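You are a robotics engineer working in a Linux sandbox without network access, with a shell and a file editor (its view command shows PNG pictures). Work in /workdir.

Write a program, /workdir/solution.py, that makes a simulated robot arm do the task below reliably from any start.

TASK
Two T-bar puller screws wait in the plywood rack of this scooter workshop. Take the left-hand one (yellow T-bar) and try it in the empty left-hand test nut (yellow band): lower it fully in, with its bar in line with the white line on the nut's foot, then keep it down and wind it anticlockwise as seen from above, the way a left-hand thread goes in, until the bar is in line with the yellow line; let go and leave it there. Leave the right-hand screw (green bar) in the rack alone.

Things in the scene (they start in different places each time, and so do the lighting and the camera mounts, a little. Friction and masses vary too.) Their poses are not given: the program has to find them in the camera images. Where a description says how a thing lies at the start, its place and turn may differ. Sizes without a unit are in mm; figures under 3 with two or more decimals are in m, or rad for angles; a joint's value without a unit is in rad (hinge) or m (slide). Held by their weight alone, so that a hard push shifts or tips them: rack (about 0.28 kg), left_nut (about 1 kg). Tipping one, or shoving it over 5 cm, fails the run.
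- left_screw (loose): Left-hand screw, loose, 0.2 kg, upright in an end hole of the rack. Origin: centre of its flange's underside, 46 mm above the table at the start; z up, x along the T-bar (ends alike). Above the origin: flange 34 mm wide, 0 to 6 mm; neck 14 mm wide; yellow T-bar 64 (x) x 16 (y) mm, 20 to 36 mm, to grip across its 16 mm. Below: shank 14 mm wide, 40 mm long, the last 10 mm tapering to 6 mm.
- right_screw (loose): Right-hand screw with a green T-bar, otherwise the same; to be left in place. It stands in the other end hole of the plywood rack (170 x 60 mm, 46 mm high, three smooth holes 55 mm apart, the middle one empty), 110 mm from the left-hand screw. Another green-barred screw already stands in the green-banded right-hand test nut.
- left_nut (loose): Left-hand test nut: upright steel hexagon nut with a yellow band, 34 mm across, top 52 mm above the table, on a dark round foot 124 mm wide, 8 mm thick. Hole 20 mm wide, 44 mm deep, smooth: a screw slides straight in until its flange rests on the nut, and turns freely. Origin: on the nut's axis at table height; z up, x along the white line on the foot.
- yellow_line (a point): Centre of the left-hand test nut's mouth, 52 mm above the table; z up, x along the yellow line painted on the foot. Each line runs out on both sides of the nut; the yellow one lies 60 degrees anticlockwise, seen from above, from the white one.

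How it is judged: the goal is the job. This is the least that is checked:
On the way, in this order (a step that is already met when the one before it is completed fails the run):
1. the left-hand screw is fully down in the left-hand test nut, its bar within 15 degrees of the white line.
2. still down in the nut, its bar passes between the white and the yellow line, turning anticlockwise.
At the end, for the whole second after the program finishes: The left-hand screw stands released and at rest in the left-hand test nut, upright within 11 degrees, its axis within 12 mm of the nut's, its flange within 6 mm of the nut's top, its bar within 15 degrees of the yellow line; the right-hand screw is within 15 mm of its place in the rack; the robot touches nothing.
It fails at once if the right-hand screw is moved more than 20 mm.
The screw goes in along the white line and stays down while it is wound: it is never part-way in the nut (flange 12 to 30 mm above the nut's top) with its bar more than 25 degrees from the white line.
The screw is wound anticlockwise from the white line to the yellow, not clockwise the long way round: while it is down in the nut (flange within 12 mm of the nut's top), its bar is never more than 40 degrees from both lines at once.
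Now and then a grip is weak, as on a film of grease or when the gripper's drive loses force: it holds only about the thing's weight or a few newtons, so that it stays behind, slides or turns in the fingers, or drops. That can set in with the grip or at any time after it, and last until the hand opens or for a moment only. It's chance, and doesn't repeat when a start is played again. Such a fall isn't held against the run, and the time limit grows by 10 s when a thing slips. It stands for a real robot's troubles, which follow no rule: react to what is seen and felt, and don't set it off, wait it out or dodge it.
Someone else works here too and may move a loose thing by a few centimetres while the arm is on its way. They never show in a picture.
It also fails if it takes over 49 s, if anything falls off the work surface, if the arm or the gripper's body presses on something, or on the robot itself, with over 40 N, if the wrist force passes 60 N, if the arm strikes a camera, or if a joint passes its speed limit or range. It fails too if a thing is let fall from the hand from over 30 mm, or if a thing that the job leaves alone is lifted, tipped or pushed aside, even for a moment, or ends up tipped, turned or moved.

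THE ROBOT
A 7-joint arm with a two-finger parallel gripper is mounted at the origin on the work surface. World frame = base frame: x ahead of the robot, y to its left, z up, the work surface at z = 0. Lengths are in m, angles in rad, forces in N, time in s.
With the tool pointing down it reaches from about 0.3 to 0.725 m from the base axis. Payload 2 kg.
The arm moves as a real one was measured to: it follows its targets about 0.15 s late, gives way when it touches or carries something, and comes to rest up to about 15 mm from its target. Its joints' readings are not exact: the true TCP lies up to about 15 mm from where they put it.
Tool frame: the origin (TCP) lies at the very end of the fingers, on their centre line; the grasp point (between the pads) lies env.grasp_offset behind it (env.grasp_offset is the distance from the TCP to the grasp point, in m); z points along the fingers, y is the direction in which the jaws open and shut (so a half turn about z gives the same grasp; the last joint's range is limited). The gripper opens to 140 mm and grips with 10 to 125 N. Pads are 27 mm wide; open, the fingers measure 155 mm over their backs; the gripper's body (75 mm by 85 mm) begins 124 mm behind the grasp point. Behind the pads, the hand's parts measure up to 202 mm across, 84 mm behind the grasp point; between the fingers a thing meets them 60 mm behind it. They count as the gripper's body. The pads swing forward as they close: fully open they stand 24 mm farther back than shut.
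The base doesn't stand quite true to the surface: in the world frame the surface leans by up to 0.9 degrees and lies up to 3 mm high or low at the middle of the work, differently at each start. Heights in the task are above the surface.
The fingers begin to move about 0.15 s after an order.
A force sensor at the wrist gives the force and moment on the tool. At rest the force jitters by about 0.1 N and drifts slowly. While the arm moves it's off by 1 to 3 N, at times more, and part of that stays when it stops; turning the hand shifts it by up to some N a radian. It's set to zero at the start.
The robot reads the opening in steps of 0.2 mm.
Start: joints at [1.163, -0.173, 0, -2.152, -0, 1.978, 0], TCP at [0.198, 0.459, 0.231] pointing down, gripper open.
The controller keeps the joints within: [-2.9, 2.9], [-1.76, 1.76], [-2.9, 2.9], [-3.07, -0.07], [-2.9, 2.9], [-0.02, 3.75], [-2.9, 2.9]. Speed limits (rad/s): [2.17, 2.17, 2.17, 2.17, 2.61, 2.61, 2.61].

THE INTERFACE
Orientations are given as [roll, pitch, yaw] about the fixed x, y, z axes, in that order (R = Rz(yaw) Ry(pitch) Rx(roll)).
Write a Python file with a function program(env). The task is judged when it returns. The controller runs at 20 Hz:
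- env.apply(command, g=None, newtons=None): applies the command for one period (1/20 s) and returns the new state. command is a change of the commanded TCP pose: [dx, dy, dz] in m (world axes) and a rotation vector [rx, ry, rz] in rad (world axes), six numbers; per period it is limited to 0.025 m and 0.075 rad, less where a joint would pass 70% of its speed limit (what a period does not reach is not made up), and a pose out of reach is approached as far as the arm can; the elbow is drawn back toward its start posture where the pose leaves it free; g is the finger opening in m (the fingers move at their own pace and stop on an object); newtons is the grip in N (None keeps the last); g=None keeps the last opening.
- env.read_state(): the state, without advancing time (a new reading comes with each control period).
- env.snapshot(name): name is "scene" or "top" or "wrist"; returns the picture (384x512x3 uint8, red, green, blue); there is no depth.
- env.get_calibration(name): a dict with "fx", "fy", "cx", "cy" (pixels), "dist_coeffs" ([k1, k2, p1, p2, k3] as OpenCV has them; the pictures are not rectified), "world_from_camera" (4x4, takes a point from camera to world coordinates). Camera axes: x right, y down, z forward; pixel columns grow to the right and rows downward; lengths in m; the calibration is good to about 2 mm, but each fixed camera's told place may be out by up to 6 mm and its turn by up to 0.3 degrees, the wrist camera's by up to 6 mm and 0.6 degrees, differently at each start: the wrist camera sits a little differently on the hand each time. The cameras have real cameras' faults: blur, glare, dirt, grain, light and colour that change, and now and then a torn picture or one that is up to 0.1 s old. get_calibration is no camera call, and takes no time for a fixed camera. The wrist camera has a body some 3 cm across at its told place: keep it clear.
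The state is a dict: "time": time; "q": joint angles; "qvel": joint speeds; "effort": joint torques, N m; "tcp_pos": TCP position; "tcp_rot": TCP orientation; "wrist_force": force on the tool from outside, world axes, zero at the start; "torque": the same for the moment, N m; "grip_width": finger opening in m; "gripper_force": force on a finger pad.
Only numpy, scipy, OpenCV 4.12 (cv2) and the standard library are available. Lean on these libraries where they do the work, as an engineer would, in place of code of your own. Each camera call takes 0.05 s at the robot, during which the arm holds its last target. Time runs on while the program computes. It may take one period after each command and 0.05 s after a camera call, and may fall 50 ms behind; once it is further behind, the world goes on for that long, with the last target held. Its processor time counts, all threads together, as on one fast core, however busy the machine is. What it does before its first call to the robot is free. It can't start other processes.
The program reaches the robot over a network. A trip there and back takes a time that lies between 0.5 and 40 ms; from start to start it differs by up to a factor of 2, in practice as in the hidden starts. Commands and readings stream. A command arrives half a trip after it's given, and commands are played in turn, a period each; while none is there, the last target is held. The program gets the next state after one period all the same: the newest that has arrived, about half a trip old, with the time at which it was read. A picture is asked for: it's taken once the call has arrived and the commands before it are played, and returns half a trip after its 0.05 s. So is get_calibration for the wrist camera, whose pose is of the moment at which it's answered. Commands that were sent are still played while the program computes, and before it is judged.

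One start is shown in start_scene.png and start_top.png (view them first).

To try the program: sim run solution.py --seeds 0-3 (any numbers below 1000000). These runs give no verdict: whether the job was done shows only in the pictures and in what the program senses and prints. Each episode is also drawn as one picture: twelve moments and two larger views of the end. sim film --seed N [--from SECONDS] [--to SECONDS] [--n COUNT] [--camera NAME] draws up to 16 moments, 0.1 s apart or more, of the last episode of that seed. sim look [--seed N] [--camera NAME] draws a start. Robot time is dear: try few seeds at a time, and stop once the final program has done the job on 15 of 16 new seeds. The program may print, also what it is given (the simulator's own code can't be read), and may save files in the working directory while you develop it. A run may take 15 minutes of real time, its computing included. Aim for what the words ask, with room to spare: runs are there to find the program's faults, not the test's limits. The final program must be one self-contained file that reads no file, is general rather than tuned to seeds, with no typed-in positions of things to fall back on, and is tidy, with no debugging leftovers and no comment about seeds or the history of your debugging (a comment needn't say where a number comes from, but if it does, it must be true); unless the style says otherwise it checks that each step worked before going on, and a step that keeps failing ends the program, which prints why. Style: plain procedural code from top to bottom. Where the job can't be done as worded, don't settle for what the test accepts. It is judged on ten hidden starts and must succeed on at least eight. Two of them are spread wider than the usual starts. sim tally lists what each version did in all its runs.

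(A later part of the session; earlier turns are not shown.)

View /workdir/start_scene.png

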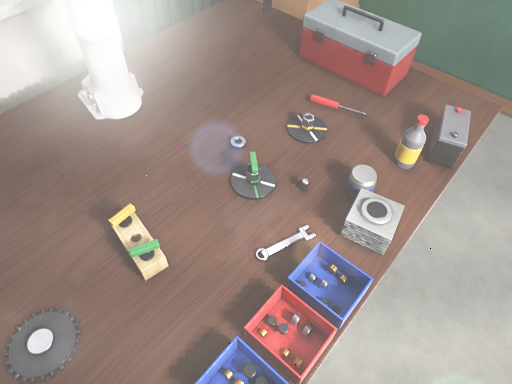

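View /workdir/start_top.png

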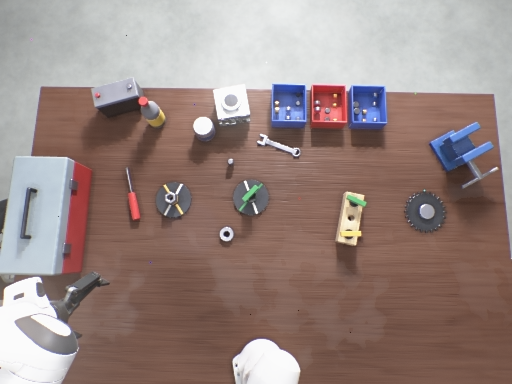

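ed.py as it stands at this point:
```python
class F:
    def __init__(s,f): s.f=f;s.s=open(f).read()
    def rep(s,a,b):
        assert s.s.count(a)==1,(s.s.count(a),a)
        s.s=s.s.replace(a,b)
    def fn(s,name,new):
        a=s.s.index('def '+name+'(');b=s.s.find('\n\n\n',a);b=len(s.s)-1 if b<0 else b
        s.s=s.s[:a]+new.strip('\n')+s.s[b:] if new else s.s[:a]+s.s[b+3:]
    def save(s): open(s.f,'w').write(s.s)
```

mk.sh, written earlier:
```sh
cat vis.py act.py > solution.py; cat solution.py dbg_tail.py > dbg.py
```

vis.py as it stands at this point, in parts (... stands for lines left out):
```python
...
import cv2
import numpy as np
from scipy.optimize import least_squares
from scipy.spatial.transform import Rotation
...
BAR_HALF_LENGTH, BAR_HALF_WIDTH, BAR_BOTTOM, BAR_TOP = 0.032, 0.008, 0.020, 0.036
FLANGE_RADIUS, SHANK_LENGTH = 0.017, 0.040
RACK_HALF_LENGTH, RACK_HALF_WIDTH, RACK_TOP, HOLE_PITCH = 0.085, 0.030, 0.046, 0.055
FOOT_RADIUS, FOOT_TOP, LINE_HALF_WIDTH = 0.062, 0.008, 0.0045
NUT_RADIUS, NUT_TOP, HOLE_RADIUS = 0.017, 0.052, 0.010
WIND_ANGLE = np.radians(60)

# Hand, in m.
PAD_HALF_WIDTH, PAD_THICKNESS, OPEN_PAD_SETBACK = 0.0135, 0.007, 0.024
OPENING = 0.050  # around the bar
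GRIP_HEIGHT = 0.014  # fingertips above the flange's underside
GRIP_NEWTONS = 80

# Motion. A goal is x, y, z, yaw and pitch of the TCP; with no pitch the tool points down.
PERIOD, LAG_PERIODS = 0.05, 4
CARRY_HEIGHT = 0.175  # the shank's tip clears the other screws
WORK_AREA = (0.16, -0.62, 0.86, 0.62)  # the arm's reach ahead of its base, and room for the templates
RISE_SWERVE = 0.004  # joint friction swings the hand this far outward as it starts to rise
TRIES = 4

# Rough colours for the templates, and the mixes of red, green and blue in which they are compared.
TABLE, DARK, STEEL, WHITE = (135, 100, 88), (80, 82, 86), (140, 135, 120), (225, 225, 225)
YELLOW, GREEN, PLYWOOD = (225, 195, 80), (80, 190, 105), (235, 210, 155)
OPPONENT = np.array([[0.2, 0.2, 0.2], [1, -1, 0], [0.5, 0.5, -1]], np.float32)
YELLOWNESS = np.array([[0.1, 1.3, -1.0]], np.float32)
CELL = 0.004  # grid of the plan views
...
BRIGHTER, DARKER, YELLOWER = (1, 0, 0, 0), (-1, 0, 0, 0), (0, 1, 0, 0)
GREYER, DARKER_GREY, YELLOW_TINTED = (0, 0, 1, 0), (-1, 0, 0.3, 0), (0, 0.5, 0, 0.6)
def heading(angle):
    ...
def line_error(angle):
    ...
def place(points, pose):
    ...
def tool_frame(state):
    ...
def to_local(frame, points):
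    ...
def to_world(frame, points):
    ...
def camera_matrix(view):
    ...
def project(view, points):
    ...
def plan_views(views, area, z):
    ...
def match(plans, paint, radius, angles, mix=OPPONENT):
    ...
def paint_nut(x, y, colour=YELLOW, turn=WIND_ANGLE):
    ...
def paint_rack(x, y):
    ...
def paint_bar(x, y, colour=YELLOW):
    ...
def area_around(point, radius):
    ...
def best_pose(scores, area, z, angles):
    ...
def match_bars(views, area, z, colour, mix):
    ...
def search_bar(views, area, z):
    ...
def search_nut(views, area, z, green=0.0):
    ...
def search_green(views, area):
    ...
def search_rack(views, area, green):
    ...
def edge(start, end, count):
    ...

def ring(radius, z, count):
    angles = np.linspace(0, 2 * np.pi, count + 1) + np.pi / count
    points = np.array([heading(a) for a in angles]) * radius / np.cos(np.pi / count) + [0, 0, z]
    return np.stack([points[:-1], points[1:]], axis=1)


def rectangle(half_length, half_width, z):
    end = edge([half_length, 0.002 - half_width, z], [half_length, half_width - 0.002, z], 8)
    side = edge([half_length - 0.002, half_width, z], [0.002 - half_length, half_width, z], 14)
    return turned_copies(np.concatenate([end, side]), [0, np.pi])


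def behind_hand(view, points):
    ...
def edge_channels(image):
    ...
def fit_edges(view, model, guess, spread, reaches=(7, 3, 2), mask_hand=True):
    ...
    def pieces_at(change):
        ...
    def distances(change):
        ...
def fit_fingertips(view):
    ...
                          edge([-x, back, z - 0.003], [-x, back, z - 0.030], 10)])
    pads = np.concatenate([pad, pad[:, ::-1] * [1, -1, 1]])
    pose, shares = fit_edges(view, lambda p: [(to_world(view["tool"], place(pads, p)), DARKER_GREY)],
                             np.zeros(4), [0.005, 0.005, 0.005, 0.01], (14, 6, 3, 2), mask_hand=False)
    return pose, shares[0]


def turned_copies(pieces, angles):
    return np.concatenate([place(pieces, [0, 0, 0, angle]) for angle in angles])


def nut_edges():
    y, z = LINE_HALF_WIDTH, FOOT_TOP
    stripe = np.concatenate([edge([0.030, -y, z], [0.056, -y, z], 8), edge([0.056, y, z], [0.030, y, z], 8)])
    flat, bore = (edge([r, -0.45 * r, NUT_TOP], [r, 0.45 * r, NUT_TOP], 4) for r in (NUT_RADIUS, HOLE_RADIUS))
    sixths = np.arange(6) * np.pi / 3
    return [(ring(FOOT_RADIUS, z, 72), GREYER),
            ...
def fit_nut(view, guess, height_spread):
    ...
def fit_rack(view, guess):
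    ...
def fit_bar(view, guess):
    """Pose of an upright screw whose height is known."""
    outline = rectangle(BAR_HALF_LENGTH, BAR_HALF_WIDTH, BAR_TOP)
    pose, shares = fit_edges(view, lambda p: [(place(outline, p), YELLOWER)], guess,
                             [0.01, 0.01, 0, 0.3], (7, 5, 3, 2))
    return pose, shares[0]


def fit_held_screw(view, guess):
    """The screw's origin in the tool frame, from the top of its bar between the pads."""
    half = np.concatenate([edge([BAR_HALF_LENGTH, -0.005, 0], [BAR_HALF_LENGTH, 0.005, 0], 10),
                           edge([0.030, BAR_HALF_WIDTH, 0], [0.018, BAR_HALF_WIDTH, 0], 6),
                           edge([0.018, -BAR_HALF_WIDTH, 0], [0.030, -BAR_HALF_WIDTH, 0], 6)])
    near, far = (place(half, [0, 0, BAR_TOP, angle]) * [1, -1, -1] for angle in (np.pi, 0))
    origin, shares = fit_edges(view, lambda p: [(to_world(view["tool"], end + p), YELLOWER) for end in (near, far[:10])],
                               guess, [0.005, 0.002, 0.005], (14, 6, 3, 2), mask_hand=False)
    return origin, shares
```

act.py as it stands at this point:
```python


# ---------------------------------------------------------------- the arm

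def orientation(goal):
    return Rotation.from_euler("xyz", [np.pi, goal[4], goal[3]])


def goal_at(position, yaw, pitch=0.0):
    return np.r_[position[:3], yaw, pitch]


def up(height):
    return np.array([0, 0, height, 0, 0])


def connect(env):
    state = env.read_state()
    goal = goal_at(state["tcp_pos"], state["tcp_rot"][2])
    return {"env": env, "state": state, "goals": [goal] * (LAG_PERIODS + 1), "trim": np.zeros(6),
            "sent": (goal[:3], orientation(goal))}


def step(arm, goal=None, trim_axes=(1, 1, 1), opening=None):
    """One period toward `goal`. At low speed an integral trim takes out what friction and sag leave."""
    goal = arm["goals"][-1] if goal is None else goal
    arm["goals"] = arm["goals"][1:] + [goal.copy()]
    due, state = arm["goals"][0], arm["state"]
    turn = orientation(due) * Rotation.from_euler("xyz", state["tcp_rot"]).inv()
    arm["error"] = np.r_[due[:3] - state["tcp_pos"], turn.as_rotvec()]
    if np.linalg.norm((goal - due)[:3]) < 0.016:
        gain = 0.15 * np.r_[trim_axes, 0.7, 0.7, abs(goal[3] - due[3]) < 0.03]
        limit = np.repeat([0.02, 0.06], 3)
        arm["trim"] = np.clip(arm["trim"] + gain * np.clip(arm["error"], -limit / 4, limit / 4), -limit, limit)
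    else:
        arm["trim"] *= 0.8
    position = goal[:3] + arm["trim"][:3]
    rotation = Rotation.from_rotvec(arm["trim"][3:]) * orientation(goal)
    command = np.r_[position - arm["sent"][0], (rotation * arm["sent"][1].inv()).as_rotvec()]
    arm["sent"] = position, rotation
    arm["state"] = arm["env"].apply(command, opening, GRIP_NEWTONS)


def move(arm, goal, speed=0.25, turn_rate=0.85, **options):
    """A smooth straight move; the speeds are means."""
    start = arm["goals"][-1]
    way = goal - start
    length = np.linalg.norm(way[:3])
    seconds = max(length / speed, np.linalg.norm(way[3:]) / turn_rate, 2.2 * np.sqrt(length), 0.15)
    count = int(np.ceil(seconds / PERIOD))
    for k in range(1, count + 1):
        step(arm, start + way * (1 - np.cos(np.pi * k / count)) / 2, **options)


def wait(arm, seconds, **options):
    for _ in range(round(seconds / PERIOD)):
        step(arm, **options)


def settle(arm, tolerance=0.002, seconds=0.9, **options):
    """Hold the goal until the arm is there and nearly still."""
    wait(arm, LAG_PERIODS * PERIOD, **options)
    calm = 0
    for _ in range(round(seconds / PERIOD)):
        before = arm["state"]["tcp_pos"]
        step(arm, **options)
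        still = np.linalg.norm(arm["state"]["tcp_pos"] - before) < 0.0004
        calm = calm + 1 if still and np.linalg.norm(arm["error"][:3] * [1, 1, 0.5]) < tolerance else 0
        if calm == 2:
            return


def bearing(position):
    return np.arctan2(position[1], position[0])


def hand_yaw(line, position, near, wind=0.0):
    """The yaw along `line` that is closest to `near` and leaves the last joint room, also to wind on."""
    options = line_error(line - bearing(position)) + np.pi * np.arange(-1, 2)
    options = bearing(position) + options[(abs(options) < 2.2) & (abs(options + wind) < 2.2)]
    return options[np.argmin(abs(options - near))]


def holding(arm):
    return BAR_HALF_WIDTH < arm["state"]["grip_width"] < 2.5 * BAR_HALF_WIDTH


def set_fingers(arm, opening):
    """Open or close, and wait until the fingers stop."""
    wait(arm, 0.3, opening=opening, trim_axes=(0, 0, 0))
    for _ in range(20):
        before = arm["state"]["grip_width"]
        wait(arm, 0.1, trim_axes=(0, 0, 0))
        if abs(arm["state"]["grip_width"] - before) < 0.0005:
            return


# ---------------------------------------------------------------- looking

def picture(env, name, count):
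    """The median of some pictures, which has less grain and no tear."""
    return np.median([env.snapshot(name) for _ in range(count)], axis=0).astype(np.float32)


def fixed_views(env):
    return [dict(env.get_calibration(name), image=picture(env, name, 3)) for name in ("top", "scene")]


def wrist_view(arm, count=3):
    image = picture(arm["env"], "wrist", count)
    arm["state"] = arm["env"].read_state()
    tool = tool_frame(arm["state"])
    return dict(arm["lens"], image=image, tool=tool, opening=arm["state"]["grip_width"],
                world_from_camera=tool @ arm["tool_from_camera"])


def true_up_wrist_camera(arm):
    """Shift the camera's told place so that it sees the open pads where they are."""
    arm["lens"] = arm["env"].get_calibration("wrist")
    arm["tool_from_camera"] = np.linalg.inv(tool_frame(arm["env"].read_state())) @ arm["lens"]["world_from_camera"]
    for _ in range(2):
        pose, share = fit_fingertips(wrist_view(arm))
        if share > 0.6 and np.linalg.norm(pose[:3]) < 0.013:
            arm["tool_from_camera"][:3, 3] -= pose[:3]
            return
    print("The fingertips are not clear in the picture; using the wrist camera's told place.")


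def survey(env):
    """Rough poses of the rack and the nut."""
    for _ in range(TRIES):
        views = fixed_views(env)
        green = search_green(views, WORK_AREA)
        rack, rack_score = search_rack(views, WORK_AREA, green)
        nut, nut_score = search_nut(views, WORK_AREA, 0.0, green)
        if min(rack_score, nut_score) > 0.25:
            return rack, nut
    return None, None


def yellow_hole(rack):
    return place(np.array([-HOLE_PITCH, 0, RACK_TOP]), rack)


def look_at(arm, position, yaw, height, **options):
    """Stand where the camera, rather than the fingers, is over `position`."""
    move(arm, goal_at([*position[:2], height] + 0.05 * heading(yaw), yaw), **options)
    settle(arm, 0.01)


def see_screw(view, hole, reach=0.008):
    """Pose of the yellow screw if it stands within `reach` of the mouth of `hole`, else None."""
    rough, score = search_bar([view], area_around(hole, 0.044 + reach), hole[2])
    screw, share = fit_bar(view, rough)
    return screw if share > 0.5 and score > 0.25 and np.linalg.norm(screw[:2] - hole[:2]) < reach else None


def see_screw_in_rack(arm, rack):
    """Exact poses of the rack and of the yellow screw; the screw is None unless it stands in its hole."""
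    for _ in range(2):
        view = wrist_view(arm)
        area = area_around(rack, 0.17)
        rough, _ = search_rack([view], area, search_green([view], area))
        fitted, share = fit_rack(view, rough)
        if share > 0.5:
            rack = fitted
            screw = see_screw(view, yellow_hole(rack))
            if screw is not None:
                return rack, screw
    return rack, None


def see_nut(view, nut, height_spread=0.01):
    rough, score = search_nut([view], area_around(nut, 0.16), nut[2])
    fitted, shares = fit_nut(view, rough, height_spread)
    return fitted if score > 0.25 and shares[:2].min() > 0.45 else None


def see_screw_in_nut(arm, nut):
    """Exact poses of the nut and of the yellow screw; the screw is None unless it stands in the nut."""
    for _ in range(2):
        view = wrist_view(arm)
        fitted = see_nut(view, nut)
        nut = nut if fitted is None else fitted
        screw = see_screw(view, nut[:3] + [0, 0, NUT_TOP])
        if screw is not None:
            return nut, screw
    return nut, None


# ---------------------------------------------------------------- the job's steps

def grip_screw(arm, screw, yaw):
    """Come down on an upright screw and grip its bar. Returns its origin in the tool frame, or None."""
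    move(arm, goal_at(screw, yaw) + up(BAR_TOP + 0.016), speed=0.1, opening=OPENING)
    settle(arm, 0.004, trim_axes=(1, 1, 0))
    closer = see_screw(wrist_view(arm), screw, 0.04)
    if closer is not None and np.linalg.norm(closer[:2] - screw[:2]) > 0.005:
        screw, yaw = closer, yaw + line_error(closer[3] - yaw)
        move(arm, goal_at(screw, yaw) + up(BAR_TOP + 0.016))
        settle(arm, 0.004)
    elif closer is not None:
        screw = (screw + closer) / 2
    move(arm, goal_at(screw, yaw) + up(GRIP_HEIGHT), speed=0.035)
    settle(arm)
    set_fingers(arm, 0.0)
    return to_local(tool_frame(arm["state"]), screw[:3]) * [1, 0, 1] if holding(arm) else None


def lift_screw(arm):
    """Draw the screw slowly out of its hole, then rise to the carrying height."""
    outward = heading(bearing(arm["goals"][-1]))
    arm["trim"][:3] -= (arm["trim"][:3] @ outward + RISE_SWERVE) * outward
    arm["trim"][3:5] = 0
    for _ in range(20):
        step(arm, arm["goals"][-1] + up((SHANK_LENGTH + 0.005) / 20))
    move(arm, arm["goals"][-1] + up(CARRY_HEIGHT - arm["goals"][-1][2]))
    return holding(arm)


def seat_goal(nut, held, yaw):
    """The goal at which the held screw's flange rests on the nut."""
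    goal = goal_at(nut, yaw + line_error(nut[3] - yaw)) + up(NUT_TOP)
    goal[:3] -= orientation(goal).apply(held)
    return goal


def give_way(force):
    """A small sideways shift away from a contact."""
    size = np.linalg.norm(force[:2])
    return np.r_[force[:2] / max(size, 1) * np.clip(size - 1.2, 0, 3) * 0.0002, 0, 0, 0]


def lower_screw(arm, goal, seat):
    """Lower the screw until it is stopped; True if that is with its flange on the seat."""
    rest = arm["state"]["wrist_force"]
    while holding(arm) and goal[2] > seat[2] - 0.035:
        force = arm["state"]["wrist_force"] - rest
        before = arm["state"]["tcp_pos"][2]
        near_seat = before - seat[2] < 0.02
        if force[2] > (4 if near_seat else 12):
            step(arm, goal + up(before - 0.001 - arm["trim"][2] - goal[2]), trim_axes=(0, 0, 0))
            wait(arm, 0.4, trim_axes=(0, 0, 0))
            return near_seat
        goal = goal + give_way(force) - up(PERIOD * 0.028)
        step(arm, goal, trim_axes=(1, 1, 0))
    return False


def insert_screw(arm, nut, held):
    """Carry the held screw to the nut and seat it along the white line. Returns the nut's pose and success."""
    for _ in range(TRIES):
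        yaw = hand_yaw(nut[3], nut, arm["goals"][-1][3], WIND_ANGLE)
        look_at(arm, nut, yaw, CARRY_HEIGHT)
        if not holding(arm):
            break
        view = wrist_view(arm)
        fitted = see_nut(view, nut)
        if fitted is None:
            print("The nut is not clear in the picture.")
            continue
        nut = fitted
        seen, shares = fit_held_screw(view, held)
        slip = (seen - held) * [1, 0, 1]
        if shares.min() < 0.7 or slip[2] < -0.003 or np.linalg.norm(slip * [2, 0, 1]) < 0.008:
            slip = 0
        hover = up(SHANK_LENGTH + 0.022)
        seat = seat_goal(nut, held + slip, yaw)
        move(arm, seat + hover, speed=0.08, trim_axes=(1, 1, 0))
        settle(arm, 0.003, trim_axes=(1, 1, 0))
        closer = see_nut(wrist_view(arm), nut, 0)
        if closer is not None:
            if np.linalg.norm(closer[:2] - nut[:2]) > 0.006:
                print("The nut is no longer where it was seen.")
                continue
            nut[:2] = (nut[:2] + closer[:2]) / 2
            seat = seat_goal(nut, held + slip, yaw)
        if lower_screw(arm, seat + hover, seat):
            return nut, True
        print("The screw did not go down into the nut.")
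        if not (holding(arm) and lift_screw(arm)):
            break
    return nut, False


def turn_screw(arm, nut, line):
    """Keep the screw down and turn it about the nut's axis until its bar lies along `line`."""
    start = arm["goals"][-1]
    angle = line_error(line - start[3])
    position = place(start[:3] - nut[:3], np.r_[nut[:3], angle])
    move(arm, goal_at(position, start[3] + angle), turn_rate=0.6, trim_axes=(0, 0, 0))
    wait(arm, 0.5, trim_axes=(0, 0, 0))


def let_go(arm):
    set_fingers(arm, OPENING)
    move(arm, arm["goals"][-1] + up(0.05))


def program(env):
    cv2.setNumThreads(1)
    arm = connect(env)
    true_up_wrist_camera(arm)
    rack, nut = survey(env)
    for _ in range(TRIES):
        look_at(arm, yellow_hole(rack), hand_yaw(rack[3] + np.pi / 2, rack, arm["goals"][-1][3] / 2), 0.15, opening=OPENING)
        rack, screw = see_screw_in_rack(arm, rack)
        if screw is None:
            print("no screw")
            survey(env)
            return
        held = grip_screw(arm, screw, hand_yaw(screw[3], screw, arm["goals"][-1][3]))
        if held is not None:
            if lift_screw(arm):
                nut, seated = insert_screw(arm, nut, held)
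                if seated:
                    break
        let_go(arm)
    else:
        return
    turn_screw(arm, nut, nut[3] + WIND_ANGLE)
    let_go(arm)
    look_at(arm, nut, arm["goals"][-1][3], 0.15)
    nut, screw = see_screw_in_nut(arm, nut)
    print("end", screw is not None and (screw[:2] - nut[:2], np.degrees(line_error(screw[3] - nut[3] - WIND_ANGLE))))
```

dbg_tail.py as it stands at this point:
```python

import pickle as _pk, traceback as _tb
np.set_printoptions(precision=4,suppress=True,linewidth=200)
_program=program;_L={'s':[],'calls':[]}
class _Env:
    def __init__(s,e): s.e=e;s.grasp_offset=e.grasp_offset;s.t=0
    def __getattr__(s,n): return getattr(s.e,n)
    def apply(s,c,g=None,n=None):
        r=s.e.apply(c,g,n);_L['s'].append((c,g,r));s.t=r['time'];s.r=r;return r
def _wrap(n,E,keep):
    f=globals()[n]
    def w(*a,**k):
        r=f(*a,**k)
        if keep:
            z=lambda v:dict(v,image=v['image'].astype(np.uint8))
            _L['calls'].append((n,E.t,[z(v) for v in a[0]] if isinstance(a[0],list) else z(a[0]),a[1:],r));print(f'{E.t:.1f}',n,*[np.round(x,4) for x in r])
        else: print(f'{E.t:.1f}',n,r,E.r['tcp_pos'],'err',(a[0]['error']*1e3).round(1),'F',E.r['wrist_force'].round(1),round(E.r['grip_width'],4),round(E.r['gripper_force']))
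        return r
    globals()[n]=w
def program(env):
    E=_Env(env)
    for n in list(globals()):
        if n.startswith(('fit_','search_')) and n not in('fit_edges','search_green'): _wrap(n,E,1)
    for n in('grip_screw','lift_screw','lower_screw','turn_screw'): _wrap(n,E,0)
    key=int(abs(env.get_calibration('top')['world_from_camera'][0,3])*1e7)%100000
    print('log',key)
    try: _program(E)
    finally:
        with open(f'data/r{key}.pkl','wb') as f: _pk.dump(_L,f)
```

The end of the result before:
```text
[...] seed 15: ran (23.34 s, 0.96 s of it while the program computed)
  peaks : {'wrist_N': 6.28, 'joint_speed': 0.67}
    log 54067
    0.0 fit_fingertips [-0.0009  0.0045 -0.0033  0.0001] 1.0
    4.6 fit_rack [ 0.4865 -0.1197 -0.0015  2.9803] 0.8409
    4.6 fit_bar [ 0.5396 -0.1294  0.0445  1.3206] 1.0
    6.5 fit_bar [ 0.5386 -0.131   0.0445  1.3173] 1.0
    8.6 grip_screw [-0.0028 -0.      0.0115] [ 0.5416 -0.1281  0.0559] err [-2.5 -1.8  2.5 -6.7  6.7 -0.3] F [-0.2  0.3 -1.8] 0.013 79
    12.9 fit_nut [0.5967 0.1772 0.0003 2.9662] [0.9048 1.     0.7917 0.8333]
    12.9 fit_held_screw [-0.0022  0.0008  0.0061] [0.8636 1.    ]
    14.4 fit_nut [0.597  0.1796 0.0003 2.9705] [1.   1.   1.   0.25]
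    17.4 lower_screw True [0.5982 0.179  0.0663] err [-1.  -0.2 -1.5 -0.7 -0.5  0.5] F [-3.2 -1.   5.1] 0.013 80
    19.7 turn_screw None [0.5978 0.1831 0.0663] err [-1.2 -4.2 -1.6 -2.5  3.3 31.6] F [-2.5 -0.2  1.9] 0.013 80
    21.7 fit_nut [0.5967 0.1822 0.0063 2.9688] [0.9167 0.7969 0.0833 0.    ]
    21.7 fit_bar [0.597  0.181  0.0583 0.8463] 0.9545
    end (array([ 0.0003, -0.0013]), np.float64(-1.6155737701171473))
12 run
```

```bash
cd /workdir; cat > t3.py <<'E'
import glob,pickle,vis
from vis import *
cv2.setNumThreads(1)
np.set_printoptions(precision=1,suppress=True,linewidth=220)
Ls=[pickle.load(open(f,'rb'))['calls'] for f in sorted(glob.glob('data/r*.pkl'))];print(sorted(glob.glob('data/r*.pkl')))
for L in Ls:
    for c in L:
        if c[0][:3]=='fit': c[2]['image']=c[2]['image'].astype(np.float32)
for w in [(0,1,0,0),(0,.5,0,.6),(-.2,1,0,0),(-.3,1,0,0),(-.4,1,0,0),(-.3,1,0,.5),(-.5,1,0,0)]:
    vis.YELLOWER=w;D=[];S=[];H=[]
    for L in Ls:
        b=[fit_bar(c[2],*c[3]) for c in L if c[0]=='fit_bar'][:2]
        D.append(np.linalg.norm(b[0][0][:2]-b[1][0][:2])*1e3);S.append(min(b[0][1],b[1][1])*10)
        c=[c for c in L if c[0]=='fit_held_screw' and c[1]>11][0];H.append((fit_held_screw(c[2],np.array([0,0,.014]))[0])*1e3)
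    print(w,'\n d',np.array(D),'\n s',np.array(S),'\n x',np.array(H)[:,0],'\n z',np.array(H)[:,2])
E
python3 t3.py
```

```text
['data/r31407.pkl', 'data/r32382.pkl', 'data/r36038.pkl', 'data/r36501.pkl', 'data/r36508.pkl', 'data/r52863.pkl', 'data/r54067.pkl', 'data/r54597.pkl', 'data/r55690.pkl', 'data/r57895.pkl', 'data/r62982.pkl', 'data/r72440.pkl', 'data/r75880.pkl', 'data/r76238.pkl', 'data/r99165.pkl', 'data/r99373.pkl']
(0, 1, 0, 0) 
 d [1.7 0.8 0.8 2.1 1.3 0.7 1.9 2.  7.4 8.2 1.7 2.3 1.  2.3 1.8 1.4] 
 s [ 8.2  8.6  9.3 10.   8.   7.7 10.   8.2  8.   7.3  8.2  8.9  8.9  7.5  6.1  9.3] 
 x [-1.5  0.6 -1.  -0.4 -5.3 -4.9 -2.2 -0.6  3.9  7.7  0.6 -0.4 -4.9  0.5 -3.7  3.3] 
 z [10.2 15.8 10.3 15.6  0.1  3.6  6.1 11.2  0.6 13.9 12.9 19.9  7.5 17.5  9.2 17.5]
(0, 0.5, 0, 0.6) 
 d [1.7 1.2 0.9 1.9 1.4 1.2 1.9 1.9 1.6 1.4 1.4 2.3 1.4 2.7 1.9 1.5] 
 s [ 9.8  8.6  9.5  8.9  8.9  8.4 10.   8.4 10.  10.   8.4  9.1  9.1  8.9  5.9  9.8] 
 x [-1.9 -0.4 -2.  -1.1 -2.6 -5.  -2.6 -0.7  3.9  7.3 -1.1 -0.7 -5.1 -0.7 -4.   2.1] 
 z [ 9.5 12.9  8.  14.   6.1  3.   5.2 10.7  4.2 13.   9.5 19.4  7.1 14.3  8.  14.9]
(-0.2, 1, 0, 0) 
 d [1.8 0.8 0.8 2.2 1.4 0.9 1.9 2.  1.3 1.3 1.6 2.3 1.  2.4 1.8 1.5] 
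 s [ 8.4  9.1  9.5  9.3  8.2  7.7 10.   8.4 10.  10.   8.2  9.1  8.9  8.   5.7  9.8] 
 x [-1.8  0.4 -1.3 -0.3 -4.  -5.  -2.5 -0.7  4.1  7.7 -0.7 -0.4 -5.1  0.1 -4.   3.2] 
 z [ 9.5 15.3  9.6 15.8  3.1  3.3  5.3 10.6  5.8 13.9 10.2 20.   6.9 16.2  8.2 17.2]
(-0.3, 1, 0, 0) 
 d [1.8 1.  0.8 2.4 1.4 0.8 1.9 2.  1.4 1.4 1.6 2.3 1.1 2.5 1.9 1.5] 
 s [ 8.9  8.4  9.5  8.9  8.4  7.7 10.   8.6 10.  10.   8.2  9.1  8.9  8.9  5.9  8.9] 
 x [-1.9  0.3 -1.5 -0.5 -3.3 -5.  -2.6 -0.7  3.8  7.7 -0.8 -0.4 -5.2 -0.  -4.   3. ] 
 z [ 9.  15.2  9.3 15.3  4.6  3.2  4.9 10.5  4.4 14.1  9.9 20.   6.8 16.   7.4 16.7]
(-0.4, 1, 0, 0) 
 d [1.8 1.2 0.8 2.4 1.5 1.  2.  2.1 1.4 1.3 1.5 2.3 1.3 2.6 2.1 1.4] 
 s [ 9.1  8.4  9.8  8.4  8.6  7.3  9.8  8.6  9.8 10.   8.   8.9  9.1  8.9  5.9  9.8] 
 x [-2.   0.1 -1.7 -0.6 -2.5 -4.8 -2.9 -0.6  3.7  7.5 -0.9 -0.6 -5.1 -0.2 -4.   2.6] 
 z [ 8.7 14.7  8.6 15.3  6.3  3.5  4.2 10.7  3.6 13.4  9.6 19.5  6.8 15.6  7.3 16. ]
(-0.3, 1, 0, 0.5) 
 d [1.7 1.1 0.8 2.6 1.4 1.1 2.  2.  1.5 1.4 1.5 2.3 1.4 2.7 1.7 1.4] 
 s [ 9.5  8.6 10.  10.   8.6  8.   9.8  8.6  9.3 10.   8.   8.9  9.1  9.1  6.6  9.8] 
 x [-1.9 -0.5 -2.  -0.9 -2.5 -5.  -2.9 -0.6  3.7  7.3 -1.1 -0.7 -5.2 -0.6 -4.1  2. ] 
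 z [ 9.3 12.8  8.  14.6  6.4  3.   4.4 11.   3.4 13.1  9.3 19.3  6.8 14.6  6.9 14.9]
(-0.5, 1, 0, 0) 
 d [1.8 1.2 0.8 1.7 1.5 1.1 2.  2.  1.5 1.4 1.5 2.4 1.4 2.7 2.1 1.4] 
 s [ 9.3  8.4 10.   8.4  8.4  8.   9.8  9.1  9.8 10.   8.   8.9  9.3  9.1  5.2  9.5] 
 x [-2.1 -0.2 -2.  -0.7 -2.3 -4.7 -3.1 -1.1  3.6  7.3 -1.1 -0.9 -5.2 -0.6 -4.1  2. ] 
 z [ 8.5 14.2  7.9 15.4  6.9  3.6  3.6  9.7  3.  13.3  9.  19.   6.6 14.4  6.9 14.9]
```

```bash
cd /workdir; python3 - <<'E'
from ed import F
v=F('vis.py')
v.rep("(0, 1, 0, 0)\nGREYER, DARKER_GREY, YELLOW_TINTED = (0, 0, 1, 0), (-1, 0, 0.3, 0), (0, 0.5, 0, 0.6)","(-0.3, 1, 0, 0.5)\nGREYER, DARKER_GREY = (0, 0, 1, 0), (-1, 0, 0.3, 0)")
v.rep("TRIES = 4\n","""LOOK_REACH = 0.735  # farthest from the base that the raised hand is sent
LEVEL_TRIM, NO_TRIM = (1, 1, 0), (0, 0, 0)  # axes along which position errors are trimmed out
TRIES = 3
""")
v.fn('turned_copies','')
v.rep("def rectangle(",'''def turned_copies(pieces, angles):
    return np.concatenate([place(pieces, [0, 0, 0, angle]) for angle in angles])


def rectangle(''')
v.fn('fit_held_screw','''
def fit_held_screw(view, guess):
    """The screw's origin in the tool frame, from the top of its bar between the pads."""
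    end = edge([BAR_HALF_LENGTH, -0.005, 0], [BAR_HALF_LENGTH, 0.005, 0], 10)
    sides = [edge([0.030, BAR_HALF_WIDTH, 0], [0.018, BAR_HALF_WIDTH, 0], 6),
             edge([0.018, -BAR_HALF_WIDTH, 0], [0.030, -BAR_HALF_WIDTH, 0], 6)]
    near = place(np.concatenate([end, *sides]), [0, 0, BAR_TOP, np.pi]) * [1, -1, -1]
    far = place(end, [0, 0, BAR_TOP, 0]) * [1, -1, -1]
    origin, shares = fit_edges(view, lambda p: [(to_world(view["tool"], e + p), YELLOWER) for e in (near, far)],
                               guess, [0.005, 0.002, 0.005], (14, 6, 3, 2), mask_hand=False)
    return origin, shares.min()
''')
v.rep("A goal is x, y, z, yaw and pitch of the TCP; with no pitch the tool points down.","A goal is x, y, z and yaw of the TCP, with the tool pointing down.")
v.save()
a=F('act.py')
a.rep("[np.pi, goal[4], goal[3]]","[np.pi, 0, goal[3]]")
a.rep("def goal_at(position, yaw, pitch=0.0):\n    return np.r_[position[:3], yaw, pitch]","def goal_at(position, yaw):\n    return np.r_[position[:3], yaw]")
a.rep("[0, 0, height, 0, 0]","[0, 0, height, 0]")
a.rep("* 0.0002, 0, 0, 0]","* 0.0002, 0, 0]")
a.s=a.s.replace("trim_axes=(0, 0, 0)","trim_axes=NO_TRIM").replace("trim_axes=(1, 1, 0)","trim_axes=LEVEL_TRIM")
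a.rep("speed=0.25","speed=0.22")
a.rep("    seconds = max(length / speed, np.linalg.norm(way[3:]) / turn_rate,","    turn = max(abs(way[3]), abs(way[3] - bearing(goal) + bearing(start)))\n    seconds = max(length / speed, turn / turn_rate,")
a.fn('look_at','''
def look_at(arm, position, yaw, height, **options):
    """Stand where the camera, rather than the fingers, is over `position`."""
    goal = goal_at([*position[:2], height] + 0.05 * heading(yaw), yaw)
    goal[:2] *= min(1, LOOK_REACH / np.linalg.norm(goal[:2]))
    move(arm, goal, **options)
    settle(arm, 0.01)
''')
a.fn('see_nut','''
def see_nut(view, nut):
    """Exact pose of the nut from a clear view, or None."""
    rough, score = search_nut([view], area_around(nut, 0.16), nut[2])
    fitted, shares = fit_nut(view, rough, 0.01)
    return fitted if score > 0.25 and shares[:2].min() > 0.5 else None


def see_covered_nut(view, nut, height_spread=0.0):
    """The same for a nut that was seen before and now has a line hidden, so that its turn is taken as known."""
    rough, score = search_nut([view], area_around(nut, 0.13), nut[2])
    fitted, shares = fit_nut(view, np.r_[rough[:3], nut[3]], height_spread)
    return fitted if score > 0.25 and shares[0] > 0.6 else None


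def see_held_screw(view, held):
    """The screw's origin in the tool frame: `held`, as it was gripped, unless it is seen to have slipped."""
    seen, share = fit_held_screw(view, held)
    if seen[2] < held[2]:
        # Bloom makes the bar look nearer than it is, so only its direction from the camera counts.
        ray = seen - [0, 0, BAR_TOP] - to_local(view["tool"], view["world_from_camera"][:3, 3])
        seen = seen + ray * (held[2] - seen[2]) / ray[2]
    slipped = share > 0.7 and (abs(seen[0] - held[0]) > 0.003 or seen[2] - held[2] > 0.007)
    return seen * [1, 0, 1] if slipped else held
''')
a.rep('''in the nut."""
    for _ in range(2):
        view = wrist_view(arm)
        fitted = see_nut(view, nut)''','''in the nut."""
    look_at(arm, nut, arm["goals"][-1][3], LOOK_HEIGHT)
    for _ in range(2):
        view = wrist_view(arm)
        fitted = see_covered_nut(view, nut, 0.01)''')
a.fn('see_screw_in_rack','''
def see_screw_in_rack(arm, rack):
    """Exact poses of the rack and of the yellow screw; the screw is None unless it stands in its hole."""
    yaw = hand_yaw(rack[3] + np.pi / 2, rack, arm["goals"][-1][3])
    for other_angle in (0, 0.3, -0.3):
        look_at(arm, yellow_hole(rack), yaw + other_angle, LOOK_HEIGHT, opening=OPENING)
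        view = wrist_view(arm)
        area = area_around(rack, 0.17)
        rough, _ = search_rack([view], area, search_green([view], area))
        fitted, share = fit_rack(view, rough)
        if share > 0.5 and np.cos(fitted[3] - rack[3]) > 0:
            rack = fitted
            screw = see_screw(view, yellow_hole(rack))
            if screw is not None:
                return rack, screw
    return rack, None
''')
i=a.s.index("def grip_screw")
a.s=a.s[:i]+'''def grip_screw(arm, screw, wind=0.0):
    """Come down on an upright screw and grip its bar. Returns its origin in the tool frame, or None."""
    yaw = hand_yaw(screw[3], screw, arm["goals"][-1][3], wind)
    above = up(BAR_TOP + 0.016)
    move(arm, goal_at(screw, yaw) + above, speed=0.1, opening=OPENING)
    settle(arm, 0.004, trim_axes=LEVEL_TRIM)
    closer = see_screw(wrist_view(arm), screw, 0.04)
    if closer is not None and np.linalg.norm(closer[:2] - screw[:2]) > 0.009:
        screw, yaw = closer, yaw + line_error(closer[3] - yaw)
        move(arm, goal_at(screw, yaw) + above)
        settle(arm, 0.004)
    elif closer is not None:
        screw = np.r_[(screw[:3] + closer[:3]) / 2, screw[3]]
    move(arm, goal_at(screw, yaw) + up(GRIP_HEIGHT), speed=0.035)
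    settle(arm, 0.003)
    set_fingers(arm, 0.0)
    return to_local(tool_frame(arm["state"]), screw[:3]) * [1, 0, 1] if holding(arm) else None


def lean_in_to_rise(arm):
    outward = heading(bearing(arm["goals"][-1]))
    arm["trim"][:3] -= (arm["trim"][:3] @ outward + RISE_SWERVE) * outward
    arm["trim"][3:5] = 0


def draw_screw(arm):
    """Draw the screw slowly out of the rack and raise it. If the grip weakens in the rack, set it back."""
    start = arm["goals"][-1]
    lean_in_to_rise(arm)
    for height in np.linspace(0, SHANK_LENGTH + 0.005, 21):
        step(arm, start + up(height))
        if not holding(arm):
            return False
        if arm["state"]["gripper_force"] < GRIP_NEWTONS / 2:
            wait(arm, 0.3)
            lower_screw(arm, arm["goals"][-1], start)
            return False
    move(arm, start + up(CARRY_HEIGHT - start[2]))
    return holding(arm)


def seat_goal(nut, held, yaw):
    """The goal at which the held screw's flange rests on the nut, its bar along the white line."""
    goal = goal_at(nut, yaw + line_error(nut[3] - yaw)) + up(NUT_TOP)
    goal[:3] -= orientation(goal).apply(held)
    return goal


def give_way(force):
    """A small sideways shift away from a contact."""
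    size = np.linalg.norm(force[:2])
    return np.r_[force[:2] / max(size, 1) * np.clip(size - 1.2, 0, 3) * 0.0002, 0, 0]


def lower_screw(arm, goal, seat):
    """Lower the screw from `goal` until it is stopped; True if that is at the seat, not on its tip."""
    rest = arm["state"]["wrist_force"]
    while holding(arm) and goal[2] > seat[2] - 0.035:
        force = arm["state"]["wrist_force"] - rest
        height = arm["state"]["tcp_pos"][2]
        near_seat = height - seat[2] < SHANK_LENGTH / 2
        if force[2] > (4 if near_seat else 10):
            arm["trim"][:3] *= [0.6, 0.6, 0]
            step(arm, goal + up(height - 0.001 - goal[2]), trim_axes=NO_TRIM)
            wait(arm, 0.4, trim_axes=NO_TRIM)
            return near_seat
        goal = goal + give_way(force) - up(PERIOD * 0.028)
        step(arm, goal, trim_axes=LEVEL_TRIM)
    return False


def feel_into_nut(arm, seat):
    """Lower the screw. If it lands on its tip it may have swung between the pads, so try along the bar too."""
    if lower_screw(arm, seat + up(HOVER), seat):
        return True
    for shift in (0.007, -0.007):
        if not holding(arm):
            break
        shifted = seat + np.r_[shift * heading(seat[3]), 0]
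        move(arm, arm["goals"][-1] + up(0.022), speed=0.05)
        move(arm, shifted + up(HOVER))
        settle(arm, 0.003)
        if lower_screw(arm, shifted + up(HOVER), shifted):
            return True
    return False


def insert_screw(arm, nut, gripped):
    """Carry the screw to the nut and seat it along the white line.

    Returns the nut's pose, and the screw's origin in the tool frame if it is seated, else None.
    """
    for attempt in range(TRIES):
        yaw = hand_yaw(nut[3], nut, arm["goals"][-1][3], WIND_ANGLE)
        look_at(arm, nut, yaw + 0.2 * attempt, CARRY_HEIGHT)
        view = wrist_view(arm)
        fitted = see_nut(view, nut)
        if not holding(arm):
            break
        if fitted is None:
            print("The nut is not clear in the picture.")
            continue
        nut, held = fitted, see_held_screw(view, gripped)

        move(arm, seat_goal(nut, held, yaw) + up(HOVER), speed=0.08, trim_axes=LEVEL_TRIM)
        settle(arm, 0.003, trim_axes=LEVEL_TRIM)
        closer = see_covered_nut(wrist_view(arm), nut)
        if closer is not None and np.linalg.norm(closer[:2] - nut[:2]) > 0.008 and attempt < TRIES - 1:
            print("The nut is no longer where it was seen.")
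            continue
        if closer is not None and np.linalg.norm(closer[:2] - nut[:2]) < 0.005:
            nut[:2] = (nut[:2] + closer[:2]) / 2

        if feel_into_nut(arm, seat_goal(nut, held, yaw)):
            view = wrist_view(arm)
            below = see_covered_nut(view, nut)
            if below is None or np.linalg.norm((below[:3] - to_world(view["tool"], held))[:2]) < NUT_RADIUS:
                return nut, held
        if not holding(arm):
            break
        print("The screw did not go down into the nut.")
        lean_in_to_rise(arm)
        move(arm, arm["goals"][-1] + up(0.06), speed=0.05)
    return nut, None


def turn_screw(arm, held, line):
    """Keep the screw down and turn it about its own axis until its bar lies along `line`."""
    start = arm["goals"][-1]
    goal = goal_at(start, start[3] + line_error(line - start[3]))
    goal[:3] += orientation(start).apply(held) - orientation(goal).apply(held)
    move(arm, goal, turn_rate=0.6, trim_axes=NO_TRIM)
    wait(arm, 0.6, trim_axes=NO_TRIM)


def let_go(arm):
    set_fingers(arm, OPENING)
    move(arm, arm["goals"][-1] + up(0.05))


def program(env):
    cv2.setNumThreads(1)
    arm = connect(env)
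    true_up_wrist_camera(arm)
    rack, nut = survey(env)
    if rack is None:
        print("Stopping: the fixed cameras don't show both the rack and the left-hand nut.")
        return

    # Take the screw out of the rack.
    for _ in range(TRIES):
        rack, screw = see_screw_in_rack(arm, rack)
        if screw is None:
            print("Stopping: the yellow screw is not seen standing in the rack.")
            return
        held = grip_screw(arm, screw)
        if held is not None and draw_screw(arm):
            break
        print("The grip on the screw failed.")
        let_go(arm)
    else:
        print("Stopping: could not take the screw out of the rack.")
        return

    # Seat it in the nut. If it slips from the hand it may still have dropped into the nut.
    nut, held = insert_screw(arm, nut, held)
    if held is None and holding(arm):
        print("Stopping: could not seat the screw in the nut.")
        return
    if held is None:
        print("The screw slipped from the hand.")
        let_go(arm)
        nut, screw = see_screw_in_nut(arm, nut)
        if screw is None:
            print("Stopping: the screw has fallen outside the nut.")
            return

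    # Wind it from the white line to the yellow one, let go and check.
    for attempt in range(TRIES):
        if held is None:
            held = grip_screw(arm, screw, line_error(nut[3] + WIND_ANGLE - screw[3]))
            if held is not None and attempt == 0:
                turn_screw(arm, held, nut[3])
        if held is not None:
            turn_screw(arm, held, nut[3] + WIND_ANGLE)
        let_go(arm)
        held = None
        nut, screw = see_screw_in_nut(arm, nut)
        if screw is None:
            print("Stopping: after letting go, the screw is not seen standing in the nut.")
            return
        miss = np.degrees(line_error(screw[3] - nut[3] - WIND_ANGLE))
        if abs(miss) < 6:
            print(f"Done: the screw stands in the nut, its bar {miss:+.1f} degrees from the yellow line.")
            return
        print(f"The bar is still {miss:+.1f} degrees from the yellow line.")
    print("Stopping: could not bring the bar in line with the yellow line.")
'''
a.save()
v=F('vis.py')
v.rep("CARRY_HEIGHT = 0.175  # the shank's tip clears the other screws\n","LOOK_HEIGHT = 0.15\nCARRY_HEIGHT = 0.175  # the shank's tip clears the other screws\nHOVER = SHANK_LENGTH + 0.022  # flange above the nut before the screw is lowered\n")
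v.save()
d=F('dbg_tail.py');d.rep("'lift_screw'","'draw_screw'")
d.rep("r=s.e.apply(c,g,n);","r=s.e.apply(c,_fault(s,g),n);")
d.rep("        r=f(*a,**k)\n","        E.ph=n;E.t0=E.t;r=f(*a,**k);E.ph=''\n")
d.rep("class _Env:\n","""_MODE=None
def _fault(s,g):
    if not _MODE or s.done: return g
    ph,t,dur=_MODE[s.key]
    if s.ph==ph and s.t>s.t0+t and s.tf is None: s.tf=s.t;print('INJECT',s.t)
    if s.tf is None: return g
    if s.t<s.tf+dur: return .019 if ph!='turn_screw' else .07
    s.done=True;return 0. if ph!='turn_screw' else g
class _Env:
    ph='';done=False;tf=None
""")
d.rep("    print('log',key)","    print('log',key);E.key=key");d.save()
E
sh mk.sh
sed "s/^_MODE=None/_MODE={99165:('lower_screw',1.4,.3),36501:('draw_screw',0,.9),55690:('turn_screw',.1,2.2),57895:('lower_screw',1.4,.3)}/" dbg.py > inj.py
sim run inj.py --seeds 0,1,9,12 | grep -v 'search_\|printed' | sed 's/(forces.*limit)//'
```

```text
seed 0: stopped at 49.00 s: out of time (49.0 s, 1.15 s of it while the program computed)
  peaks : {'wrist_N': 14.69, 'joint_speed': 0.36}
    log 99165
    0.0 fit_fingertips [ 0.0021 -0.0024 -0.0017 -0.004 ] 0.9375
    4.4 fit_rack [0.5701 0.2178 0.0097 2.8705] 0.9091
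    4.4 fit_bar [0.6201 0.2027 0.0557 1.5649] 0.6818
    6.3 fit_bar [0.6199 0.2046 0.0557 1.5803] 0.5909
    8.7 grip_screw [-0.0018 -0.      0.0146] [0.6237 0.2053 0.0704] err [-3.6 -1.7 -0.7 -4.2 11.8  0.9] F [-0.4  0.1 -0.7] 0.0124 80
    10.3 draw_screw True [0.624  0.2068 0.1573] err [-3.9 -2.7  8.5 -6.6  6.7 -5.3] F [ 0.1  0.1 -2. ] 0.0124 80
    12.4 fit_nut [ 0.5376 -0.0116  0.0002  0.2903] [0.9677 1.     0.7917 0.9167]
    12.4 fit_held_screw [-0.0049 -0.0004  0.0065] 0.6818
    14.3 fit_nut [ 0.5363 -0.0109  0.0002  0.2978] [0.9778 0.75   0.25   0.    ]
    INJECT 15.7167
    16.7 lower_screw False [ 0.5416 -0.0102  0.0904] err [-3.  -0.5 -1.5  1.6  5.6  0.3] F [-0.3 -0.6  4.8] 0.0103 82
    20.8 lower_screw False [ 0.5455 -0.0087  0.0905] err [-0.7 -0.  -1.1  1.9  0.2 -0.2] F [-0.2 -0.8  4.2] 0.0103 82
    23.6 lower_screw False [ 0.5327 -0.0119  0.1303] err [-0.3 -0.7 -1.5 -0.8  7.3 -1.2] F [ 1.3 -0.9  3.3] 0.0103 82
    The screw did not go down into the nut.
    26.1 fit_nut [ 0.5428 -0.0116  0.0003  0.2896] [0.9545 0.8966 0.625  1.    ]
    26.1 fit_held_screw [-0.0111 -0.0013  0.0178] 0.5
    27.6 fit_nut [ 0.5419 -0.0104  0.0003  0.2934] [1.   0.75 0.   0.  ]
    30.1 lower_screw False [ 0.5449 -0.0101  0.0906] err [-0.   0.2 -1.2 -0.   0.5  0.3] F [-0.1 -0.5  3.5] 0.0103 82
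    33.6 lower_screw False [ 0.5507 -0.0082  0.0906] err [-1.  -0.4 -1.1 -0.3  0.7  0.6] F [-0.7 -0.2  4.6] 0.0103 82
    36.5 lower_screw False [ 0.5379 -0.0122  0.1304] err [-0.2 -0.3 -1.5 -0.9  7.2 -1. ] F [0.7 0.1 3.8] 0.0103 82
    The screw did not go down into the nut.
    39.1 fit_nut [ 0.5488 -0.0103  0.0012  0.2997] [0.7727 0.9344 0.7083 1.    ]
    39.1 fit_held_screw [-0.0154  0.0017 -0.0161] 0.3
    40.7 fit_nut [ 0.548  -0.0099  0.0012  0.2964] [1.   0.75 0.   0.  ]
    43.0 lower_screw False [ 0.5508 -0.0094  0.0906] err [-0.2  0.  -1.   0.8 -0.3  0.5] F [ 0.3 -0.1  4.4] 0.0103 82
    47.1 lower_screw False [ 0.5566 -0.0075  0.0907] err [-0.8 -0.1 -1.1  0.6  0.3  0.2] F [-0.8 -0.3  4.5] 0.0103 82
seed 1: ran (32.58 s, 1.02 s of it while the program computed)
  peaks : {'wrist_N': 11.06, 'joint_speed': 0.5}
    log 36501
    0.0 fit_fingertips [ 0.002   0.0029 -0.0003 -0.0019] 0.9875
    4.7 fit_rack [0.6195 0.0172 0.0068 0.1368] 0.8636
    4.7 fit_bar [0.5643 0.009  0.0528 1.4174] 1.0
    6.6 fit_bar [0.5633 0.0078 0.0528 1.4118] 0.9091
    8.8 grip_screw [-0.0012 -0.      0.011 ] [0.5655 0.0093 0.0638] err [-1.8 -0.8  3.  -2.1  4.6 -2.6] F [ 0.   0.1 -2.5] 0.0125 79
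    INJECT 8.825
    10.5 lower_screw True [0.5604 0.009  0.0732] err [ 4.3 -0.6 -1.2  1.3 -3.8  0.3] F [-1.2 -0.4  4.2] 0.0115 81
    10.5 draw_screw False [0.5604 0.009  0.0732] err [ 4.3 -0.6 -1.2  1.3 -3.8  0.3] F [-1.2 -0.4  4.2] 0.0115 81
    The grip on the screw failed.
    12.9 fit_rack [0.6199 0.0163 0.0072 0.1372] 0.8636
    12.9 fit_bar [0.5622 0.0071 0.0532 1.423 ] 1.0
    14.8 fit_bar [0.5606 0.0058 0.0532 1.4159] 1.0
    17.0 grip_screw [-0.0005 -0.      0.0116] [0.5634 0.0066 0.0648] err [-2.1 -0.1  2.3  0.5  6.2  6.8] F [ 0.1  0.1 -2.3] 0.0124 80
    18.6 draw_screw True [0.5659 0.0072 0.1584] err [-4.3 -0.6  8.5 -3.8  6.9  0.6] F [ 0.5 -0.1 -1.2] 0.0124 80
    21.3 fit_nut [ 0.6337  0.2242 -0.0003  3.0461] [0.9219 1.     0.9167 1.    ]
    21.3 fit_held_screw [-0.0013  0.0011  0.0095] 1.0
    23.4 fit_nut [ 0.6345  0.226  -0.0003  3.0628] [0.9767 1.     0.75   0.    ]
    26.2 lower_screw True [0.6349 0.2257 0.0709] err [-0.3 -0.7 -0.9  0.4 -1.2 -5.1] F [-2.1 -1.   4.3] 0.0124 80
    26.2 fit_nut [ 0.6338  0.2264 -0.0003  3.0626] [0.95 1.   0.   0.  ]
    28.9 turn_screw None [0.635  0.2251 0.071 ] err [-0.7  0.5 -1.  -0.8  1.2 21.1] F [-0.9 -1.1  3.3] 0.0124 80
    30.9 fit_nut [0.6342 0.2273 0.0037 3.0514] [0.8889 0.8125 0.1667 0.    ]
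    30.9 fit_bar [0.6359 0.2248 0.0557 0.9531] 0.9545
    Done: the screw stands in the nut, its bar -0.2 degrees from the yellow line.
seed 9: ran (37.38 s, 0.95 s of it while the program computed)
  peaks : {'wrist_N': 11.32, 'joint_speed': 0.45}; upsets: ['left_nut was moved 22 mm at 7.3 s']
    log 57895
    0.0 fit_fingertips [-0.0012 -0.0036 -0.0015  0.0002] 1.0
    4.4 fit_rack [0.5785 0.1396 0.0038 3.4615] 0.8636
    4.4 fit_bar [0.6305 0.1568 0.0498 2.0573] 1.0
    6.4 fit_bar [0.6303 0.1556 0.0498 2.0591] 1.0
    8.5 grip_screw [ 0.0005 -0.      0.0127] [0.6323 0.1566 0.0625] err [-1.9 -0.4  1.3 -0.3  1.7  2.1] F [0.  0.  0.6] 0.0125 80
    10.2 draw_screw True [0.6341 0.1595 0.1589] err [-3.7 -2.9  7.9 -8.7  9.1 -8.4] F [-0.3  0.3 -0.5] 0.0125 79
    12.6 fit_nut [ 0.6096 -0.0381  0.0014  0.5162] [0.875 1.    0.875 1.   ]
    12.6 fit_held_screw [0.0019 0.0007 0.0142] 1.0
    14.7 fit_nut [ 0.6099 -0.0374  0.0014  0.5231] [0.8372 1.     0.25   0.    ]
    INJECT 16.1333
    17.1 lower_screw False [ 0.6111 -0.0379  0.0873] err [-1.8 -0.1 -1.5  1.3  2.1 -3.8] F [-0.5 -0.9  4.7] 0.0103 82
    20.8 lower_screw False [ 0.6159 -0.0362  0.0875] err [-0.9  1.5 -0.9  4.1 -9.2  0.2] F [-2.6 -1.6  4.4] 0.0103 82
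    23.4 lower_screw False [ 0.6039 -0.0408  0.1273] err [-0.2 -0.6 -1.5 -0.3  8.7 -2.2] F [ 0.5 -0.2  2.5] 0.0103 82
    The screw did not go down into the nut.
    26.1 fit_nut [ 0.6221 -0.0359  0.0028  0.5222] [0.7581 1.     0.75   1.    ]
    26.1 fit_held_screw [0.0006 0.0006 0.0309] 0.8636
    27.9 fit_nut [ 0.6221 -0.0352  0.0028  0.52  ] [0.8864 1.     0.75   0.    ]
    31.0 lower_screw True [ 0.6223 -0.0361  0.0874] err [-0.8  0.2 -1.   0.7  3.   4.8] F [-0.5  0.3  3. ] 0.0103 82
    31.0 fit_nut [ 0.6218 -0.0348  0.0028  0.5237] [0.8049 1.     0.     0.    ]
    33.6 turn_screw None [ 0.6225 -0.0323  0.0877] err [-0.4 -3.9 -1.2 -0.5  3.5  1.8] F [-1.2 -0.6  1.3] 0.0103 82
    35.8 fit_nut [ 0.6223 -0.035   0.0044  0.5208] [0.8472 0.7969 0.0833 0.    ]
    35.8 fit_bar [ 0.6239 -0.0317  0.0564  1.573 ] 1.0
    Done: the screw stands in the nut, its bar +0.3 degrees from the yellow line.
seed 12: ran (39.13 s, 1.16 s of it while the program computed)
  peaks : {'wrist_N': 6.37, 'joint_speed': 0.42}
    log 55690
    0.0 fit_fingertips [-0.0024 -0.0005 -0.0034  0.0015] 1.0
    4.3 fit_rack [0.5378 0.1796 0.003  3.0886] 0.8864
    4.3 fit_bar [0.5912 0.1765 0.049  1.5023] 1.0
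    6.3 fit_bar [0.5904 0.1749 0.049  1.4971] 1.0
    8.5 grip_screw [-0.0015 -0.      0.0133] [0.5934 0.177  0.0623] err [-2.5 -1.3  0.6 -4.4 10.1 -3.7] F [-0.2  0.3  0. ] 0.0129 80
    10.0 lower_screw True [0.586  0.1757 0.0601] err [ 4.8  0.  -1.1  0.7 -5.6 -2.6] F [1.3 0.2 1.8] 0.0164 3
    10.0 draw_screw False [0.586  0.1757 0.0601] err [ 4.8  0.  -1.1  0.7 -5.6 -2.6] F [1.3 0.2 1.8] 0.0164 3
    The grip on the screw failed.
    12.5 fit_rack [0.5378 0.1785 0.002  3.0889] 0.8864
    12.5 fit_bar [0.5944 0.1772 0.048  1.5048] 1.0
    14.3 fit_bar [0.5937 0.1762 0.048  1.508 ] 0.9773
    16.4 grip_screw [-0.0011 -0.      0.0134] [0.5958 0.1776 0.0615] err [-1.7 -0.9  0.6 -3.5  8.9  1.3] F [-0.9  0.1  0.4] 0.013 79
    18.1 draw_screw True [0.5989 0.1788 0.1588] err [-4.7 -2.   7.8 -7.3  9.3  1.5] F [-0.2  0.1 -0.4] 0.0139 54
    21.0 fit_nut [0.6354 0.0355 0.0013 2.6875] [0.9219 1.     0.5833 0.6667]
    21.0 fit_held_screw [-0.0009  0.0006  0.0054] 0.8182
    22.6 fit_nut [0.6368 0.0367 0.0013 2.7065] [0.9286 1.     0.25   0.    ]
    25.6 lower_screw True [0.6369 0.0358 0.0685] err [ 0.2 -0.1 -0.8  1.3 -0.3 -1.3] F [-1.4 -0.   3.9] 0.0139 54
    25.6 fit_nut [0.6357 0.0371 0.0013 2.7107] [0.925 1.    0.    0.   ]
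    INJECT 25.9833
    28.3 turn_screw None [0.6374 0.0379 0.0676] err [-0.4 -1.2  0.1 -0.9  3.9 22. ] F [-0.2 -0.2  0.3] 0.0699 0
    30.6 fit_nut [0.6367 0.0364 0.004  2.6939] [0.9028 0.8906 0.2083 0.    ]
    30.6 fit_bar [0.6371 0.0373 0.056  0.4501] 0.9318
    The bar is still -8.6 degrees from the yellow line.
    32.1 fit_bar [0.6384 0.0389 0.056  0.4346] 0.9773
    34.2 grip_screw [-0.0025 -0.      0.0131] [0.6399 0.039  0.0691] err [-2.2 -0.9  0.9 -2.9  8.3  1. ] F [-1.2  0.5  0.6] 0.013 79
    35.1 turn_screw None [0.6401 0.0409 0.0692] err [-2.5 -2.5  0.8 -4.1  8.5 32. ] F [-2.3 -1.4  0.4] 0.013 79
    37.5 fit_nut [0.6372 0.0365 0.005  2.6942] [0.9306 0.7812 0.2083 0.    ]
    37.5 fit_bar [0.6363 0.0375 0.057  0.5961] 1.0
    Done: the screw stands in the nut, its bar -0.2 degrees from the yellow line.
seed 0 drawn, picture: /workdir/pics/film_42_0.png
seed 1 drawn, picture: /workdir/pics/film_42_1.png
seed 9 drawn, picture: /workdir/pics/film_42_9.png
seed 12 drawn, picture: /workdir/pics/film_42_12.png
4 run
```

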